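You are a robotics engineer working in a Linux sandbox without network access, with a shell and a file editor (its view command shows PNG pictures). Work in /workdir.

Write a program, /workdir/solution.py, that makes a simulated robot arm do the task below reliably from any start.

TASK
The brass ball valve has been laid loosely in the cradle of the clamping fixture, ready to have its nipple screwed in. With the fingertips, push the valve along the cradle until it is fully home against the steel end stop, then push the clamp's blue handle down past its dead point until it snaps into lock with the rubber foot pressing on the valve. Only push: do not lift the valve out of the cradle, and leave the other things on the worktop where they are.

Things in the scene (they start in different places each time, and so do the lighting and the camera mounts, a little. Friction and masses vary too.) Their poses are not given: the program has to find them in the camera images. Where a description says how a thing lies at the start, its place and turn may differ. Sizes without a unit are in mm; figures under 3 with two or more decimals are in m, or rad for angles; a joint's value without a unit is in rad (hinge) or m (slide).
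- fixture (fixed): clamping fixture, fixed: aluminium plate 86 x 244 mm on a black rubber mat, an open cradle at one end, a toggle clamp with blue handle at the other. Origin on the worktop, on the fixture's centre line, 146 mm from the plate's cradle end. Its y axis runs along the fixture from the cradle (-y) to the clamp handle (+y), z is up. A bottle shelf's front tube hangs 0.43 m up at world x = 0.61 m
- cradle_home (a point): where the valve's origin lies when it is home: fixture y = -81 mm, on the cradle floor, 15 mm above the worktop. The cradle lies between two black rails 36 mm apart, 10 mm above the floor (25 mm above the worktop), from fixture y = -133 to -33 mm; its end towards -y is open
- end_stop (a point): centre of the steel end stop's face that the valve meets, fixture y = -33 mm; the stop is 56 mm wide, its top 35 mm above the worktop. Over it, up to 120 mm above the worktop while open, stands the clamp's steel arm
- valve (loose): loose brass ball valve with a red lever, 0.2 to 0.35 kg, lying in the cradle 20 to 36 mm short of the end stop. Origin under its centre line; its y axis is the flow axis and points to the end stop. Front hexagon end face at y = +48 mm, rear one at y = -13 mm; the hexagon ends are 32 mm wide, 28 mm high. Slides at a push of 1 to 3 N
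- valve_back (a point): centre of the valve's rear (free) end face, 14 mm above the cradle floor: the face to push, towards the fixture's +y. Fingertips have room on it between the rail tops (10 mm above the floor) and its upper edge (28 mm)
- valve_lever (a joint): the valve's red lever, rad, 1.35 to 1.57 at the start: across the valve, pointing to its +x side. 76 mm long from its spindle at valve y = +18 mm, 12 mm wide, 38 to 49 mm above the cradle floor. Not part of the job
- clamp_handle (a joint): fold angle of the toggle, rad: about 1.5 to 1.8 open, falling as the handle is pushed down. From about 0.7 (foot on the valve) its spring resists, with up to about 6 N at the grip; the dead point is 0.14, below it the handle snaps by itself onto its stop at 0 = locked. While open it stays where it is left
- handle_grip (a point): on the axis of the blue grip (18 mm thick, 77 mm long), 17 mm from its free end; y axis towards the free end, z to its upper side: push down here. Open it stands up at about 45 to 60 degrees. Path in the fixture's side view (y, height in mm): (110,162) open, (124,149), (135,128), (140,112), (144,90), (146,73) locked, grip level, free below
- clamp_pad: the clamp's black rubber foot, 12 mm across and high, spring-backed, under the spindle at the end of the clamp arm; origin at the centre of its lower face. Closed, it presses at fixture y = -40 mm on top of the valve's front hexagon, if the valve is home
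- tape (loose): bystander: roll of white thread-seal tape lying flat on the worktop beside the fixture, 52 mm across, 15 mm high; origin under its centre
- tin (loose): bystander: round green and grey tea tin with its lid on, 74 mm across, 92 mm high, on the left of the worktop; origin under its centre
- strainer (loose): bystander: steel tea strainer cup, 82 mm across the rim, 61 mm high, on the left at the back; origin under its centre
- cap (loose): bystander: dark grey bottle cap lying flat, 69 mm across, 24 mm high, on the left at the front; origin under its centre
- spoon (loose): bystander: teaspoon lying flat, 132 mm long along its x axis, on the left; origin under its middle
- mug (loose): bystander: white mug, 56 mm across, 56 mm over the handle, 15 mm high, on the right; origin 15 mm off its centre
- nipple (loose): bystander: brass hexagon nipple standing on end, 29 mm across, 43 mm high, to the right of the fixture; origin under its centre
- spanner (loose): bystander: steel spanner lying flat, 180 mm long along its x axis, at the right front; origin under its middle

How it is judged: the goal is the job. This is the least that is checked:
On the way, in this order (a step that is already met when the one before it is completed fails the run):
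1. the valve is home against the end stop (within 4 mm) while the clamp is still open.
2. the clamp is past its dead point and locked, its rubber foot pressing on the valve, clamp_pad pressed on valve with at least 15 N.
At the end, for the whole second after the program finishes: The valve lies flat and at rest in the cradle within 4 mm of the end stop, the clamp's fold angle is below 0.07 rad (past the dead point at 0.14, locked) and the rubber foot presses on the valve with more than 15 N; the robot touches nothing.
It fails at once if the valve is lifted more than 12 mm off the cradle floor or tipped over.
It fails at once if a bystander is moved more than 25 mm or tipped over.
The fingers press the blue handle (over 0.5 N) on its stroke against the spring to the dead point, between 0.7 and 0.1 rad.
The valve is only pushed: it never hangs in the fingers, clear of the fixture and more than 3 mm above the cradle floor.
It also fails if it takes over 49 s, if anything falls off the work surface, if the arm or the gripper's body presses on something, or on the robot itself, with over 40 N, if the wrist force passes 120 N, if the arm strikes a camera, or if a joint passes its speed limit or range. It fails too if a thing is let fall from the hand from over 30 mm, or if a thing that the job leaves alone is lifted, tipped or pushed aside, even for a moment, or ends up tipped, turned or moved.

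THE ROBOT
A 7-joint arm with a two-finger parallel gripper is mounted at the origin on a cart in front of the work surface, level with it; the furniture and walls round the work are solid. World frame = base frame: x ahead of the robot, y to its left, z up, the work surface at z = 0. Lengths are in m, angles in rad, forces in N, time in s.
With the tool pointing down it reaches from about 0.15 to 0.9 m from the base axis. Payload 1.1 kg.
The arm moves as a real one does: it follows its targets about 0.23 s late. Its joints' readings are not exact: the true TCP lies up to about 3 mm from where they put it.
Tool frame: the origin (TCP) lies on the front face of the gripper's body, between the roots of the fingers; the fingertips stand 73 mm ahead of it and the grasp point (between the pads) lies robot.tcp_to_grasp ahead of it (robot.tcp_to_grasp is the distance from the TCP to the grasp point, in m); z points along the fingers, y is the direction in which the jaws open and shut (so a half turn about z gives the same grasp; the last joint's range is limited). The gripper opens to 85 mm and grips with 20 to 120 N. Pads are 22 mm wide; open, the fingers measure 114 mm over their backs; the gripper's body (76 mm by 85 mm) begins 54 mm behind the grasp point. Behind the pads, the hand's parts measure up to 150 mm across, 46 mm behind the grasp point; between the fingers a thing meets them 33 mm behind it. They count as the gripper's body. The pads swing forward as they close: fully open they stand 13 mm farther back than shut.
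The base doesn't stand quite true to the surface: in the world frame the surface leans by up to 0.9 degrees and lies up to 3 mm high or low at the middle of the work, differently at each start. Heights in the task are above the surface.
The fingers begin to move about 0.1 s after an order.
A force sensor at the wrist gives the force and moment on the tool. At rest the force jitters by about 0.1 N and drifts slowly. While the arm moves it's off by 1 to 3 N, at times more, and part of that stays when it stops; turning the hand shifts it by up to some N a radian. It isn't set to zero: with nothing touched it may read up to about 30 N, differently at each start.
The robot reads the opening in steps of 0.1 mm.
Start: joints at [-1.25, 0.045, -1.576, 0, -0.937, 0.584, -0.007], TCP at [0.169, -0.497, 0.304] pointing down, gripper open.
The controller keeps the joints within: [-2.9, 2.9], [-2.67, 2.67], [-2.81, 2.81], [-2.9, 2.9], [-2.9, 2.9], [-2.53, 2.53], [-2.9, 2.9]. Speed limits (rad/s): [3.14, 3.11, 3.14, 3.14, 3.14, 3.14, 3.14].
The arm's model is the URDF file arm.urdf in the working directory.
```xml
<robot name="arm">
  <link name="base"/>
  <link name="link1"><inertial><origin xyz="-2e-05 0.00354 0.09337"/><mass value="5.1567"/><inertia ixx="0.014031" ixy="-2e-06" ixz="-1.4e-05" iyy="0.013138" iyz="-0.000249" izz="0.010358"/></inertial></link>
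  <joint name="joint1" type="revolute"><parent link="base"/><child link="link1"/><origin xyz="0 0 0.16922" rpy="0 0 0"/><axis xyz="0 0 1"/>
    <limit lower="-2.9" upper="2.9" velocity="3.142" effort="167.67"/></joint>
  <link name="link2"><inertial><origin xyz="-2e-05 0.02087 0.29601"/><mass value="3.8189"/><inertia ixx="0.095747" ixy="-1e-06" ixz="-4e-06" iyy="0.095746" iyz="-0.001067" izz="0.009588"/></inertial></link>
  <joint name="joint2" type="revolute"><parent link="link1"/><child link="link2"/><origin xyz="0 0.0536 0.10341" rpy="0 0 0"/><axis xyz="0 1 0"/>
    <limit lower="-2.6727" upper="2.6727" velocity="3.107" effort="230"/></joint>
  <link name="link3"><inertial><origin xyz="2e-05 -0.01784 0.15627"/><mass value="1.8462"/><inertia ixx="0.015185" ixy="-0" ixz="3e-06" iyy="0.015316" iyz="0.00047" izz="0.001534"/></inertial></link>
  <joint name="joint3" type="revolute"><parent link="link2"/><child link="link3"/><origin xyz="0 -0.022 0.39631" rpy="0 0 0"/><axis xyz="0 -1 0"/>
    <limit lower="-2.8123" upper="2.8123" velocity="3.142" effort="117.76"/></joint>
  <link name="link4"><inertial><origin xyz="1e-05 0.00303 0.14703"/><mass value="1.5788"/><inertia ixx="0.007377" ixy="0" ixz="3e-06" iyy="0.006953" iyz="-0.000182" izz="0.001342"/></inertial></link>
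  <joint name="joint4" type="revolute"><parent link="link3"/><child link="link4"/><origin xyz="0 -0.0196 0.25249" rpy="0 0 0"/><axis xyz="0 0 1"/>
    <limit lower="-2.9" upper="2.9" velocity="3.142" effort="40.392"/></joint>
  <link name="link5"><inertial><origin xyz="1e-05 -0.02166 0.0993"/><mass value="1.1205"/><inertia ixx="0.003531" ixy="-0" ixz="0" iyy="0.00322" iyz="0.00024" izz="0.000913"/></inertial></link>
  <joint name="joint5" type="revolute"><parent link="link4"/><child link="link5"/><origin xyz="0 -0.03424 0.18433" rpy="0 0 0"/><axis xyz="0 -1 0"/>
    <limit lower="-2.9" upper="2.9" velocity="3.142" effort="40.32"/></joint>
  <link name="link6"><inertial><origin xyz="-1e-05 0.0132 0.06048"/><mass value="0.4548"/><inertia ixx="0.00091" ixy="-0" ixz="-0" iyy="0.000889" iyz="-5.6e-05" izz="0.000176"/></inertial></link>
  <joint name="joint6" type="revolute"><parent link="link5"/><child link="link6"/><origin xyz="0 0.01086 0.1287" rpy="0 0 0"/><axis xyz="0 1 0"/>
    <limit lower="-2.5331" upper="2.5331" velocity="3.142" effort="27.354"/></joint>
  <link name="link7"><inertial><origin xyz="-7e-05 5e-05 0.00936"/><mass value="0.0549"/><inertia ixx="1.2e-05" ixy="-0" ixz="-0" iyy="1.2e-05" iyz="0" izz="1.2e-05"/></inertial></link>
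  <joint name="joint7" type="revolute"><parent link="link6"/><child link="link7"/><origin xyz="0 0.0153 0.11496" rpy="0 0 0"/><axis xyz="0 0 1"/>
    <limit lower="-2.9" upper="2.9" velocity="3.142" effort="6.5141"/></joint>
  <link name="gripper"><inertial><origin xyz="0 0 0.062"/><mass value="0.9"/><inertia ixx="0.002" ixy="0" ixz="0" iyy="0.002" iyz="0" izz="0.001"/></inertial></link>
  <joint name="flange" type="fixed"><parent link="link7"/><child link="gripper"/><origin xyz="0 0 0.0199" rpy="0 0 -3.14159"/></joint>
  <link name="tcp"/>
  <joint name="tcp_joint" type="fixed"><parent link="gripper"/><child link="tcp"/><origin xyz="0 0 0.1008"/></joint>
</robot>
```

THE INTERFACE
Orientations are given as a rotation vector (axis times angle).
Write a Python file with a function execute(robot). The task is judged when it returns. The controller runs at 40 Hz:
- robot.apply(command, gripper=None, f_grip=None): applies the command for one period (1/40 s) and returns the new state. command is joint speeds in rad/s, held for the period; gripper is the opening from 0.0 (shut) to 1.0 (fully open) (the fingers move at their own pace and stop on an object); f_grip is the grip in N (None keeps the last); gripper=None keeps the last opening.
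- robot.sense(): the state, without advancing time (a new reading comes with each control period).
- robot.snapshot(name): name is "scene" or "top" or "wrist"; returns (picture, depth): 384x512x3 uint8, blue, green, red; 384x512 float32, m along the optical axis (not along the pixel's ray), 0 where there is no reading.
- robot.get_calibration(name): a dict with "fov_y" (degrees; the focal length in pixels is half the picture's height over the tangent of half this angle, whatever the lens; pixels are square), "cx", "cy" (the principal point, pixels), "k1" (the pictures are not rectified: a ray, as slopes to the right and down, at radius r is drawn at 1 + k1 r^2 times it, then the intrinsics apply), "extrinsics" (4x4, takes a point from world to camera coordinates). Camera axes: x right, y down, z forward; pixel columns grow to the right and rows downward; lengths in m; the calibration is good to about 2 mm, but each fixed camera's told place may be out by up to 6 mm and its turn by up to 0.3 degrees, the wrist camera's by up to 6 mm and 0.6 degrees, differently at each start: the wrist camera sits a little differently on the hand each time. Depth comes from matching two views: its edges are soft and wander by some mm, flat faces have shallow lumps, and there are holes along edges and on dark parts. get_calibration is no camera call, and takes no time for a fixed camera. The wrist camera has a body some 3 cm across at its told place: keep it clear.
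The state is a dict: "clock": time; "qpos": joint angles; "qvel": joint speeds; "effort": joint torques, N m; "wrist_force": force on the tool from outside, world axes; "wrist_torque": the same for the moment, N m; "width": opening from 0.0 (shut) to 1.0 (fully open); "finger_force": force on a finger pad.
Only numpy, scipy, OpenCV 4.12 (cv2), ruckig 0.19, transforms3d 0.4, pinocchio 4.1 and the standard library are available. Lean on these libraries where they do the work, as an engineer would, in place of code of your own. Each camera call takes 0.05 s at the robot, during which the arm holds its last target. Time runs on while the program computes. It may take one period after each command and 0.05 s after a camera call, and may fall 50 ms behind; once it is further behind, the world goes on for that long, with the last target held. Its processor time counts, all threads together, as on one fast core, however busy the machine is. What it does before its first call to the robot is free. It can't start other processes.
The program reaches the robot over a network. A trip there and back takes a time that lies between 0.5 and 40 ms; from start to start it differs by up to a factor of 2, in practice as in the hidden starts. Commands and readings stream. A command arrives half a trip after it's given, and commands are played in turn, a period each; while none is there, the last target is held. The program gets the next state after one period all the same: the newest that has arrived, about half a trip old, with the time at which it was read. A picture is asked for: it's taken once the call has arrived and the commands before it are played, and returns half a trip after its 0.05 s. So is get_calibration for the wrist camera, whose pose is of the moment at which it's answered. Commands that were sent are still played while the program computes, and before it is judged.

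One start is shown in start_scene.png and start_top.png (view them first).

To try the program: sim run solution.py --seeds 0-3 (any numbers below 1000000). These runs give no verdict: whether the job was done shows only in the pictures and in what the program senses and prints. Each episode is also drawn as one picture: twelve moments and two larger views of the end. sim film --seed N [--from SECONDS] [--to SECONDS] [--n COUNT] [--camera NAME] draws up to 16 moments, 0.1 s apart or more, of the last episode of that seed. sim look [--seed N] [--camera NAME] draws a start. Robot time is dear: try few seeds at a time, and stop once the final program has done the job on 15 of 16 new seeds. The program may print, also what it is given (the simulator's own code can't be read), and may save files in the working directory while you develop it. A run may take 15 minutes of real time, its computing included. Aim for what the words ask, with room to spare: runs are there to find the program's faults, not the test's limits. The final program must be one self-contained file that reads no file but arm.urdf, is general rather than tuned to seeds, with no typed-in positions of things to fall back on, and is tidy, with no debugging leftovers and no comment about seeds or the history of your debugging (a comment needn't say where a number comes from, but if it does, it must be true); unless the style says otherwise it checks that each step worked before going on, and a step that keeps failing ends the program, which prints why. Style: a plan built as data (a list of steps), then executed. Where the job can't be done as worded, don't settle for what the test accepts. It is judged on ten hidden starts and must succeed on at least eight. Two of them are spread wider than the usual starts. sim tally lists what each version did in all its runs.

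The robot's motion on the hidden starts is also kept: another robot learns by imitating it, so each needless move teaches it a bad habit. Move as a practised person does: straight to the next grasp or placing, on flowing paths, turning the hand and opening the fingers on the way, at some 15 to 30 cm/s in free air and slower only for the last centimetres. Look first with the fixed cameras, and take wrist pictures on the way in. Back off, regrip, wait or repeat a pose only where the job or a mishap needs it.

View /workdir/start_scene.png

View /workdir/start_top.png

```bash
cd /workdir; ls -la; sim --help; cat arm.urdf | head -50; nproc; python -V
```

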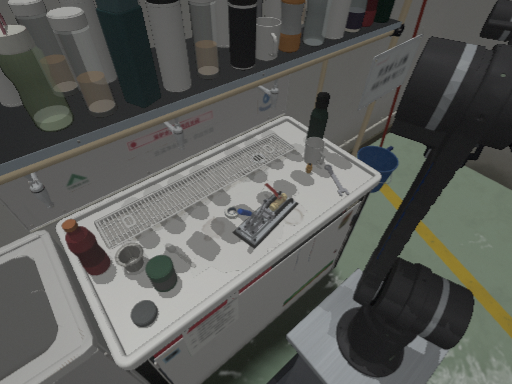

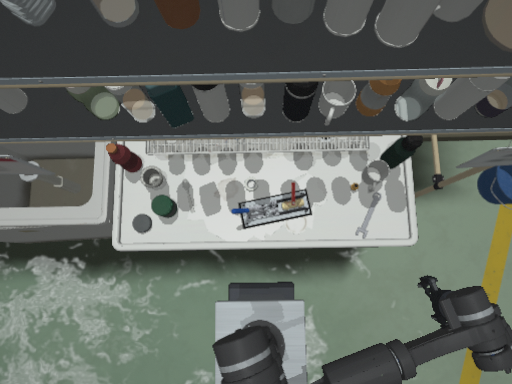

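```text
total 540
drwxr-xr-x  3 agent agent   4096 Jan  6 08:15 .
drwxr-xr-x 23 root  root    4096 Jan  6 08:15 ..
-rw-r--r--  1 agent agent   3468 Jan  1  1970 arm.urdf
drwxr-xr-x  2 agent agent   4096 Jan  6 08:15 pics
-rw-r--r--  1 agent agent 288552 Jan  1  1970 start_scene.png
-rw-r--r--  1 agent agent 245210 Jan  1  1970 start_top.png
usage: sim [-h] {run,look,film,tally} ...

positional arguments:
  {run,look,film,tally}

options:
  -h, --help            show this help message and exit
<robot name="arm">
  <link name="base"/>
  <link name="link1"><inertial><origin xyz="-2e-05 0.00354 0.09337"/><mass value="5.1567"/><inertia ixx="0.014031" ixy="-2e-06" ixz="-1.4e-05" iyy="0.013138" iyz="-0.000249" izz="0.010358"/></inertial></link>
  <joint name="joint1" type="revolute"><parent link="base"/><child link="link1"/><origin xyz="0 0 0.16922" rpy="0 0 0"/><axis xyz="0 0 1"/>
    <limit lower="-2.9" upper="2.9" velocity="3.142" effort="167.67"/></joint>
  <link name="link2"><inertial><origin xyz="-2e-05 0.02087 0.29601"/><mass value="3.8189"/><inertia ixx="0.095747" ixy="-1e-06" ixz="-4e-06" iyy="0.095746" iyz="-0.001067" izz="0.009588"/></inertial></link>
  <joint name="joint2" type="revolute"><parent link="link1"/><child link="link2"/><origin xyz="0 0.0536 0.10341" rpy="0 0 0"/><axis xyz="0 1 0"/>
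    <limit lower="-2.6727" upper="2.6727" velocity="3.107" effort="230"/></joint>
  <link name="link3"><inertial><origin xyz="2e-05 -0.01784 0.15627"/><mass value="1.8462"/><inertia ixx="0.015185" ixy="-0" ixz="3e-06" iyy="0.015316" iyz="0.00047" izz="0.001534"/></inertial></link>
  <joint name="joint3" type="revolute"><parent link="link2"/><child link="link3"/><origin xyz="0 -0.022 0.39631" rpy="0 0 0"/><axis xyz="0 -1 0"/>
    <limit lower="-2.8123" upper="2.8123" velocity="3.142" effort="117.76"/></joint>
  <link name="link4"><inertial><origin xyz="1e-05 0.00303 0.14703"/><mass value="1.5788"/><inertia ixx="0.007377" ixy="0" ixz="3e-06" iyy="0.006953" iyz="-0.000182" izz="0.001342"/></inertial></link>
  <joint name="joint4" type="revolute"><parent link="link3"/><child link="link4"/><origin xyz="0 -0.0196 0.25249" rpy="0 0 0"/><axis xyz="0 0 1"/>
    <limit lower="-2.9" upper="2.9" velocity="3.142" effort="40.392"/></joint>
  <link name="link5"><inertial><origin xyz="1e-05 -0.02166 0.0993"/><mass value="1.1205"/><inertia ixx="0.003531" ixy="-0" ixz="0" iyy="0.00322" iyz="0.00024" izz="0.000913"/></inertial></link>
  <joint name="joint5" type="revolute"><parent link="link4"/><child link="link5"/><origin xyz="0 -0.03424 0.18433" rpy="0 0 0"/><axis xyz="0 -1 0"/>
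    <limit lower="-2.9" upper="2.9" velocity="3.142" effort="40.32"/></joint>
  <link name="link6"><inertial><origin xyz="-1e-05 0.0132 0.06048"/><mass value="0.4548"/><inertia ixx="0.00091" ixy="-0" ixz="-0" iyy="0.000889" iyz="-5.6e-05" izz="0.000176"/></inertial></link>
  <joint name="joint6" type="revolute"><parent link="link5"/><child link="link6"/><origin xyz="0 0.01086 0.1287" rpy="0 0 0"/><axis xyz="0 1 0"/>
    <limit lower="-2.5331" upper="2.5331" velocity="3.142" effort="27.354"/></joint>
  <link name="link7"><inertial><origin xyz="-7e-05 5e-05 0.00936"/><mass value="0.0549"/><inertia ixx="1.2e-05" ixy="-0" ixz="-0" iyy="1.2e-05" iyz="0" izz="1.2e-05"/></inertial></link>
  <joint name="joint7" type="revolute"><parent link="link6"/><child link="link7"/><origin xyz="0 0.0153 0.11496" rpy="0 0 0"/><axis xyz="0 0 1"/>
    <limit lower="-2.9" upper="2.9" velocity="3.142" effort="6.5141"/></joint>
  <link name="gripper"><inertial><origin xyz="0 0 0.062"/><mass value="0.9"/><inertia ixx="0.002" ixy="0" ixz="0" iyy="0.002" iyz="0" izz="0.001"/></inertial></link>
  <joint name="flange" type="fixed"><parent link="link7"/><child link="gripper"/><origin xyz="0 0 0.0199" rpy="0 0 -3.14159"/></joint>
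  <link name="tcp"/>
  <joint name="tcp_joint" type="fixed"><parent link="gripper"/><child link="tcp"/><origin xyz="0 0 0.1008"/></joint>
</robot>4
Python 3.13.15
```

```bash
cd /workdir; sim run --help; sim look --help; sim film --help; ls pics; mkdir -p dev data
cat > dev/grab.py <<'E'
import numpy as np, pickle, time, os
def execute(robot):
    s=robot.sense(); print(s, robot.tcp_to_grasp, [a for a in dir(robot) if not a.startswith('_')])
    d={'s':s}
    for n in ('scene','top','wrist'):
        d[n]=(robot.snapshot(n),robot.get_calibration(n)); print(n,d[n][1])
    k=0
    while os.path.exists(f'data/g{k}.pkl'): k+=1
    pickle.dump(d,open(f'data/g{k}.pkl','wb'))
E
sim run dev/grab.py --seeds 0-3; ls data pics
```

```text
usage: sim run [-h] [--seeds SEEDS] [--film] program

positional arguments:
  program

options:
  -h, --help     show this help message and exit
  --seeds SEEDS
  --film
usage: sim look [-h] [--seed SEED] [--camera CAMERA]

options:
  -h, --help       show this help message and exit
  --seed SEED
  --camera CAMERA
usage: sim film [-h] [--seed SEED] [--from START] [--to STOP] [--n N]
                [--camera CAMERA]

options:
  -h, --help       show this help message and exit
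  --seed SEED
  --from START
  --to STOP
  --n N
  --camera CAMERA
seed 0: ran (1.46 s)
  peaks (forces smoothed over 0.04 s; joint_speed as a share of its limit): {'wrist_N': 0.03, 'joint_speed': 0.0}
  printed:
    {'clock': 0.0, 'qpos': array([-1.24950213e+00,  4.51960863e-02, -1.57653361e+00,  8.00928557e-05,
           -9.36935472e-01,  5.84390763e-01, -7.49272287e-03]), 'qvel': array([-7.45724118e-04, -3.38286720e-04, -4.27610071e-04,  5.14371105e-05,
           -1.36591352e-05,  1.37955457e-03,  9.98067803e-05]), 'effort': array([-1.02886312e-01, -2.27024189e+01,  2.14193456e+01, -7.06910650e-01,
            1.54428601e+00, -3.17758413e-03,  2.82109062e-02]), 'wrist_force': array([  3.58781119,   6.73718639, -11.27467047]), 'wrist_torque': array([ 0.21982297, -0.01697735,  0.05791021]), 'finger_force': 0.0, 'width': 1.000046838407494} 0.0539 ['Unreachable', 'apply', 'get_calibration', 'sense', 'snapshot', 'tcp_to_grasp']
    scene {'fov_y': 66.36361652642681, 'cx': 251.8187257793172, 'cy': 191.62546499585662, 'k1': 0.0013901062017363966, 'extrinsics': array([[-0.68687792, -0.72636792, -0.02425607,  0.32318603],
           [-0.5376927 ,  0.53034822, -0.655452  ,  0.36707002],
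           [ 0.48896347, -0.4371732 , -0.75484721,  0.7877122 ],
           [ 0.        ,  0.        ,  0.        ,  1.        ]])}
    top {'fov_y': 53.41881094580551, 'cx': 257.8551596329632, 'cy': 190.95949515790946, 'k1': 0.012071232400123992, 'extrinsics': array([[ 0.00261431, -0.99997778, -0.00613174, -0.00435518],
           [-0.98736431, -0.00160969, -0.15845863,  0.54809568],
           [ 0.15844524,  0.00646852, -0.98734658,  1.3511186 ],
           [ 0.        ,  0.        ,  0.        ,  1.        ]])}
    wrist {'fov_y': 65.85766856031132, 'cx': 254.72249348357025, 'cy': 188.10156563687204, 'k1': 0.018780618009299276, 'extrinsics': array([[-9.46718015e-01, -3.22063383e-01,  4.20771155e-04,
             2.77849235e-05],
           [-3.10504647e-01,  9.13085977e-01,  2.64312056e-01,
             4.71602293e-01],
           [-8.55094351e-02,  2.50098334e-01, -9.64437121e-01,
             5.15502729e-01],
           [ 0.00000000e+00,  0.00000000e+00,  0.00000000e+00,
             1.00000000e+00]])}
seed 1: ran (1.46 s)
  peaks (forces smoothed over 0.04 s; joint_speed as a share of its limit): {'wrist_N': 0.02, 'joint_speed': 0.0}
  printed:
    {'clock': 0.0, 'qpos': array([-1.24950593e+00,  4.52004084e-02, -1.57653957e+00,  6.85277483e-05,
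           -9.36932433e-01,  5.84401488e-01, -7.50203438e-03]), 'qvel': array([-8.54657541e-04, -3.00769652e-05,  9.91017047e-04,  8.34244082e-04,
            2.64752983e-05, -1.62239505e-04,  1.15563015e-04]), 'effort': array([ 2.49076639e-01, -2.93040489e+01,  2.14075351e+01, -6.08024369e-01,
            1.55014912e+00,  1.82928213e-02,  2.77637010e-02]), 'wrist_force': array([ 0.95946507, -6.53582655, -2.910377  ]), 'wrist_torque': array([ 0.01796903, -0.01087544,  0.0134747 ]), 'finger_force': 0.0, 'width': 1.000046838407494} 0.0539 ['Unreachable', 'apply', 'get_calibration', 'sense', 'snapshot', 'tcp_to_grasp']
    scene {'fov_y': 66.36361652642681, 'cx': 251.8187257793172, 'cy': 191.62546499585662, 'k1': 0.0013901062017363966, 'extrinsics': array([[-0.64337235, -0.76554234,  0.00411695,  0.34980587],
           [-0.57889967,  0.48298222, -0.65696525,  0.39184232],
           [ 0.5009463 , -0.42505658, -0.75390961,  0.78108551],
           [ 0.        ,  0.        ,  0.        ,  1.        ]])}
    top {'fov_y': 53.41881094580551, 'cx': 257.8551596329632, 'cy': 190.95949515790946, 'k1': 0.012071232400123992, 'extrinsics': array([[-0.01908928, -0.99980435,  0.00518215, -0.01064562],
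           [-0.99233841,  0.01831343, -0.12218469,  0.51460853],
           [ 0.12206588, -0.00747487, -0.99249385,  1.36305067],
           [ 0.        ,  0.        ,  0.        ,  1.        ]])}
    wrist {'fov_y': 65.85766856031132, 'cx': 254.72249348357025, 'cy': 188.10156563687204, 'k1': 0.018780618009299276, 'extrinsics': array([[-9.46720555e-01, -3.22055909e-01,  4.27751731e-04,
             2.63498317e-05],
           [-3.10495978e-01,  9.13089855e-01,  2.64308841e-01,
             4.71604323e-01],
           [-8.55127998e-02,  2.50093798e-01, -9.64437999e-01,
             5.15504572e-01],
           [ 0.00000000e+00,  0.00000000e+00,  0.00000000e+00,
             1.00000000e+00]])}
seed 2: ran (1.46 s)
  peaks (forces smoothed over 0.04 s; joint_speed as a share of its limit): {'wrist_N': 0.03, 'joint_speed': 0.0}
  printed:
    {'clock': 0.0, 'qpos': array([-1.24948936e+00,  4.51972660e-02, -1.57653656e+00,  8.12679472e-05,
           -9.36939600e-01,  5.84407263e-01, -7.49887617e-03]), 'qvel': array([ 5.04883335e-04,  3.14121811e-04,  9.60424269e-04, -8.00984356e-04,
            4.55116720e-04,  6.30614236e-04,  1.62674857e-05]), 'effort': array([-1.82907332e-01, -2.91213899e+01,  2.13921891e+01, -7.21930614e-01,
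            1.55719675e+00, -3.11846296e-03, -4.91102631e-03]), 'wrist_force': array([-0.26966919, -2.39759293, -9.70570846]), 'wrist_torque': array([ 0.05567439, -0.14177961,  0.03212434]), 'finger_force': 0.0, 'width': 1.000046838407494} 0.0539 ['Unreachable', 'apply', 'get_calibration', 'sense', 'snapshot', 'tcp_to_grasp']
    scene {'fov_y': 66.36361652642681, 'cx': 251.8187257793172, 'cy': 191.62546499585662, 'k1': 0.0013901062017363966, 'extrinsics': array([[-0.65535208, -0.75526187, -0.00965245,  0.31470867],
           [-0.56586984,  0.49939818, -0.65604328,  0.38053013],
           [ 0.50030488, -0.4244773 , -0.75466155,  0.78851417],
           [ 0.        ,  0.        ,  0.        ,  1.        ]])}
    top {'fov_y': 53.41881094580551, 'cx': 257.8551596329632, 'cy': 190.95949515790946, 'k1': 0.012071232400123992, 'extrinsics': array([[-2.90981233e-02, -9.99418213e-01, -1.77914010e-02,
             1.07949172e-03],
           [-9.87149533e-01,  3.15297048e-02, -1.56657838e-01,
             5.31834652e-01],
           [ 1.57127654e-01,  1.30043241e-02, -9.87492677e-01,
             1.37502782e+00],
           [ 0.00000000e+00,  0.00000000e+00,  0.00000000e+00,
             1.00000000e+00]])}
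    wrist {'fov_y': 65.85766856031132, 'cx': 254.72249348357025, 'cy': 188.10156563687204, 'k1': 0.018780618009299276, 'extrinsics': array([[-9.46717447e-01, -3.22065056e-01,  4.19408502e-04,
             3.58433305e-05],
           [-3.10506852e-01,  9.13086043e-01,  2.64309237e-01,
             4.71597030e-01],
           [-8.55077252e-02,  2.50095937e-01, -9.64437894e-01,
             5.15507748e-01],
           [ 0.00000000e+00,  0.00000000e+00,  0.00000000e+00,
             1.00000000e+00]])}
seed 3: ran (1.46 s)
  peaks (forces smoothed over 0.04 s; joint_speed as a share of its limit): {'wrist_N': 0.06, 'joint_speed': 0.0}
  printed:
    {'clock': 0.0, 'qpos': array([-1.24948936e+00,  4.52021408e-02, -1.57652036e+00,  8.57068948e-05,
           -9.36924938e-01,  5.84397834e-01, -7.49745417e-03]), 'qvel': array([ 0.00015072,  0.00035687, -0.00026764, -0.00073717, -0.00077976,
           -0.00103754,  0.00019345]), 'effort': array([ -0.34807373, -29.45841771,  26.79855022,  -0.79125551,
             1.51374129,   0.03548244,   0.03415506]), 'wrist_force': array([3.21436603, 0.06818556, 0.45860738]), 'wrist_torque': array([-0.00520191, -0.04492248,  0.02124373]), 'finger_force': 0.0, 'width': 1.000046838407494} 0.0539 ['Unreachable', 'apply', 'get_calibration', 'sense', 'snapshot', 'tcp_to_grasp']
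    scene {'fov_y': 66.36361652642681, 'cx': 251.8187257793172, 'cy': 191.62546499585662, 'k1': 0.0013901062017363966, 'extrinsics': array([[-0.63313196, -0.7740361 ,  0.00346986,  0.32270708],
           [-0.57925611,  0.47082641, -0.6654208 ,  0.38742985],
           [ 0.51342602, -0.42330912, -0.74646039,  0.78386699],
           [ 0.        ,  0.        ,  0.        ,  1.        ]])}
    top {'fov_y': 53.41881094580551, 'cx': 257.8551596329632, 'cy': 190.95949515790946, 'k1': 0.012071232400123992, 'extrinsics': array([[-0.01229379, -0.99988443, -0.00894388, -0.00860813],
           [-0.98762497,  0.01354069, -0.15624841,  0.52694008],
           [ 0.15635146,  0.00691232, -0.9876773 ,  1.36643126],
           [ 0.        ,  0.        ,  0.        ,  1.        ]])}
    wrist {'fov_y': 65.85766856031132, 'cx': 254.72249348357025, 'cy': 188.10156563687204, 'k1': 0.018780618009299276, 'extrinsics': array([[-9.46715969e-01, -3.22069404e-01,  4.14981564e-04,
             3.34965941e-05],
           [-3.10513969e-01,  9.13089553e-01,  2.64288749e-01,
             4.71618172e-01],
           [-8.54982351e-02,  2.50077521e-01, -9.64443511e-01,
             5.15505644e-01],
           [ 0.00000000e+00,  0.00000000e+00,  0.00000000e+00,
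             1.00000000e+00]])}
4 run
data:
g0.pkl
g1.pkl
g2.pkl
g3.pkl

pics:
```

```bash
cd /workdir; cat > dev/common.py <<'E'
import numpy as np, cv2, pickle, pinocchio as pin
def cloud(depth,cal):
    h,w=depth.shape; f=h/2/np.tan(np.radians(cal['fov_y'])/2)
    u,v=np.meshgrid(np.arange(w),np.arange(h))
    x=(u-cal['cx'])/f;y=(v-cal['cy'])/f
    xs,ys=x,y
    for _ in range(4):
        s=1+cal['k1']*(xs*xs+ys*ys); xs,ys=x/s,y/s
    P=np.stack([xs*depth,ys*depth,depth],-1)
    T=np.linalg.inv(cal['extrinsics'])
    return P@T[:3,:3].T+T[:3,3]
m=pin.buildModelFromUrdf('arm.urdf');dd=m.createData();fid=m.getFrameId('tcp')
def fk(q):
    pin.framesForwardKinematics(m,dd,np.array(q,float));return dd.oMf[fid].homogeneous.copy()
E
cat > dev/v.py <<'E'
from common import *
np.set_printoptions(precision=4,suppress=True)
rows=[]
for k in range(4):
    d=pickle.load(open(f'data/g{k}.pkl','rb'))
    T=fk(d['s']['qpos'])
    if k==0: print(T); print(np.linalg.inv(T)@np.linalg.inv(d['wrist'][1]['extrinsics']))
    r=[]
    for n,(u,v) in (('top',(272,208)),('scene',(262,215))):
        (im,dep),cal=d[n]; print(n,np.linalg.inv(cal['extrinsics'])[:3,3])
        P=cloud(dep,cal)
        z=cv2.applyColorMap(np.clip((P[...,2]+.01)/.18*255,0,255).astype('u1'),cv2.COLORMAP_TURBO); z[dep==0]=0
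        for a in (im,z): r.append(cv2.resize(a[v-45:v+45,u-60:u+60],None,fx=4,fy=4,interpolation=cv2.INTER_NEAREST))
    rows.append(np.hstack(r))
cv2.imwrite('pics/a.png',np.vstack(rows))
cv2.imwrite('pics/w.png',d['wrist'][0][0])
E
python dev/v.py; sim look --seed 0; sim look --seed 0 --camera x; ls . pics
```

View /workdir/pics/a.png

View /workdir/pics/w.png

```text
[[ 0.3229 -0.9464 -0.0004  0.1694]
 [-0.9464 -0.3229  0.0014 -0.4966]
 [-0.0015 -0.0001 -1.      0.3032]
 [ 0.      0.      0.      1.    ]]
[[-0.0009 -0.9648 -0.2629  0.0663]
 [ 1.     -0.001   0.0003  0.0003]
 [-0.0005 -0.2629  0.9648 -0.0694]
 [ 0.      0.      0.      1.    ]]
top [ 0.309  -0.0336  1.4412]
scene [0.0271 0.3824 0.8477]
top [ 0.3271 -0.0122  1.4208]
scene [0.0342 0.3844 0.843 ]
top [ 0.3067 -0.0252  1.4318]
scene [0.0263 0.3992 0.8418]
top [ 0.3441 -0.0099  1.4158]
scene [0.0606 0.4105 0.8449]
picture: /workdir/pics/look_1.png
.:
arm.urdf
data
dev
pics
start_scene.png
start_top.png

pics:
a.png
look_1.png
w.png
refused: cameras: scene, top, wrist
```

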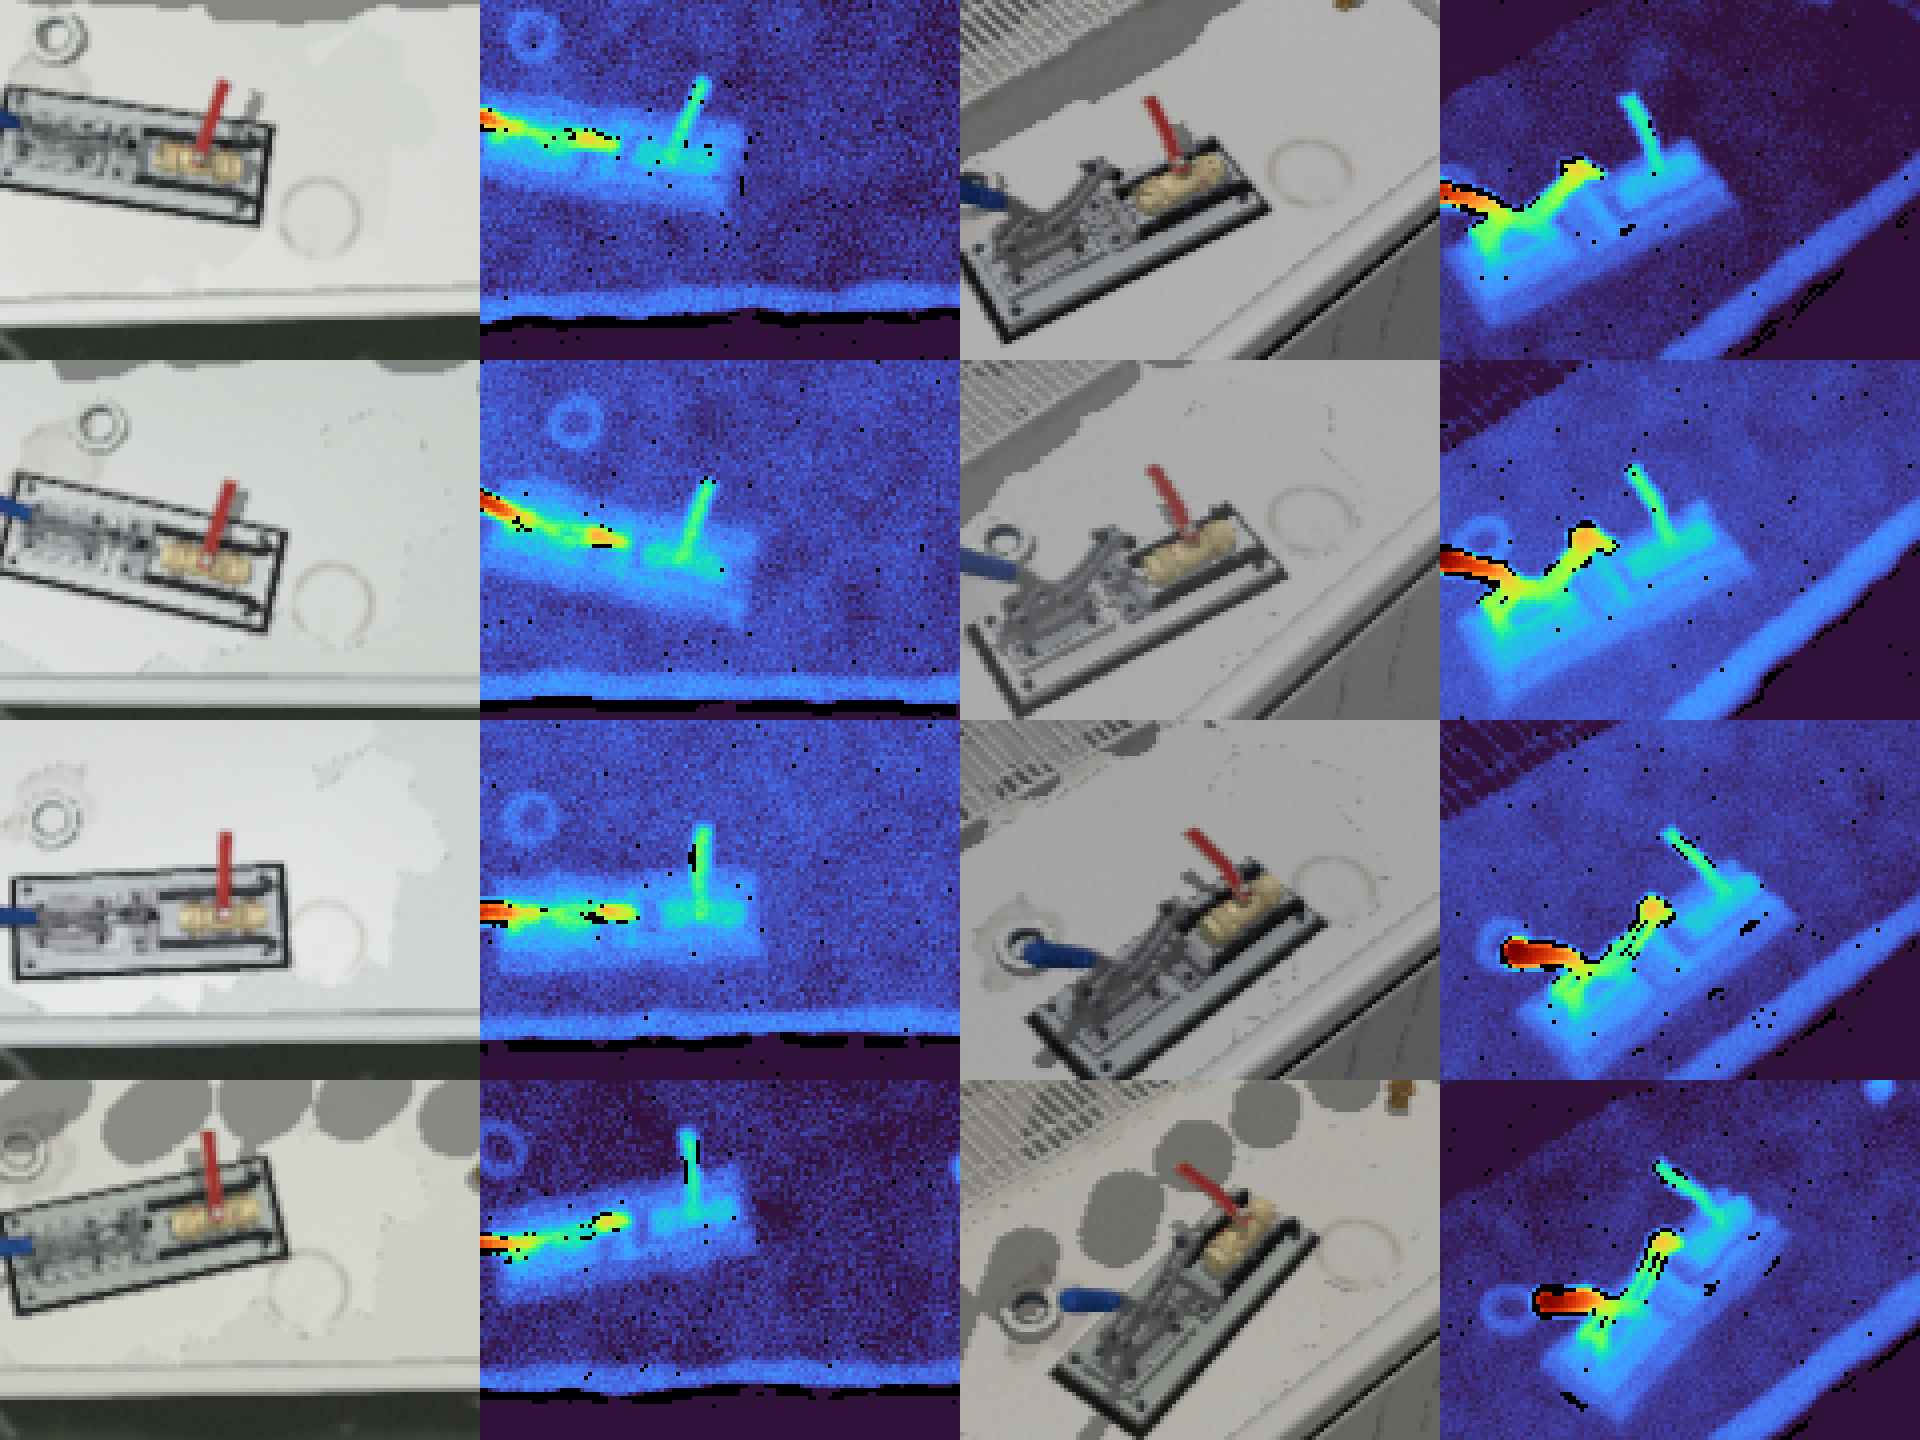

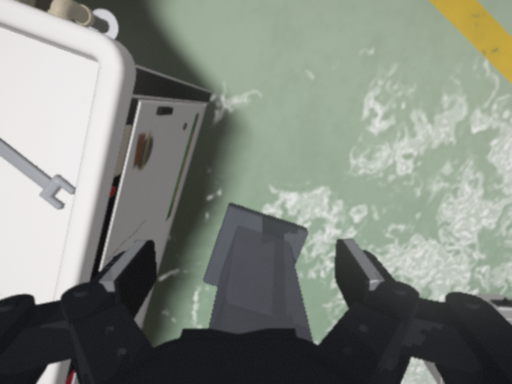

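```bash
cd /workdir; cat > dev/v2.py <<'E'
from common import *
np.set_printoptions(precision=4,suppress=True)
rows=[]
for k in range(4):
    d=pickle.load(open(f'data/g{k}.pkl','rb'))
    (im,dep),cal=d['wrist']
    z=cv2.applyColorMap(np.clip((dep-.05)/.12*255,0,255).astype('u1'),cv2.COLORMAP_TURBO); z[dep==0]=0
    rows.append(cv2.resize(np.hstack([im[200:],z[200:]]),None,fx=1.7,fy=1.7))
    print(dep[dep>0].min())
cv2.imwrite('pics/a.png',np.vstack(rows))
for k in range(4):
    d=pickle.load(open(f'data/g{k}.pkl','rb'))
    (im,dep),cal=d['top'];P=cloud(dep,cal);h=cv2.cvtColor(im,cv2.COLOR_BGR2HSV)
    roi=(P[...,0]>.2)&(P[...,0]<.55)&(abs(P[...,1])<.35)&(dep>0)&(P[...,2]>.01)
    for n,mm in (('blue',(abs(h[...,0]-110.)<12)),('brass',abs(h[...,0]-20.)<8),('red',(h[...,0]<6)|(h[...,0]>172))):
        p=P[roi&mm&(h[...,1]>80)&(h[...,2]>40)];print(k,n,len(p),np.median(p,0))
E
python dev/v2.py
```

View /workdir/pics/a.png

View /workdir/pics/look_1.png

```text
0.055663466
0.05437199
0.05019478
0.05303255
0 blue 58 [0.5215 0.1521 0.1425]
0 brass 20 [ 0.4937 -0.018   0.0423]
0 red 53 [ 0.5191 -0.0377  0.0455]
1 blue 66 [0.508  0.1568 0.1423]
1 brass 13 [ 0.4664 -0.0185  0.0407]
1 red 65 [ 0.5046 -0.033   0.0553]
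2 blue 66 [0.443  0.1439 0.1468]
2 brass 7 [ 0.448  -0.0442  0.0449]
2 red 64 [ 0.4895 -0.0518  0.0548]
3 blue 61 [0.4595 0.1443 0.1388]
3 brass 62 [ 0.5182 -0.1811  0.0329]
3 red 45 [ 0.5217 -0.046   0.048 ]
```

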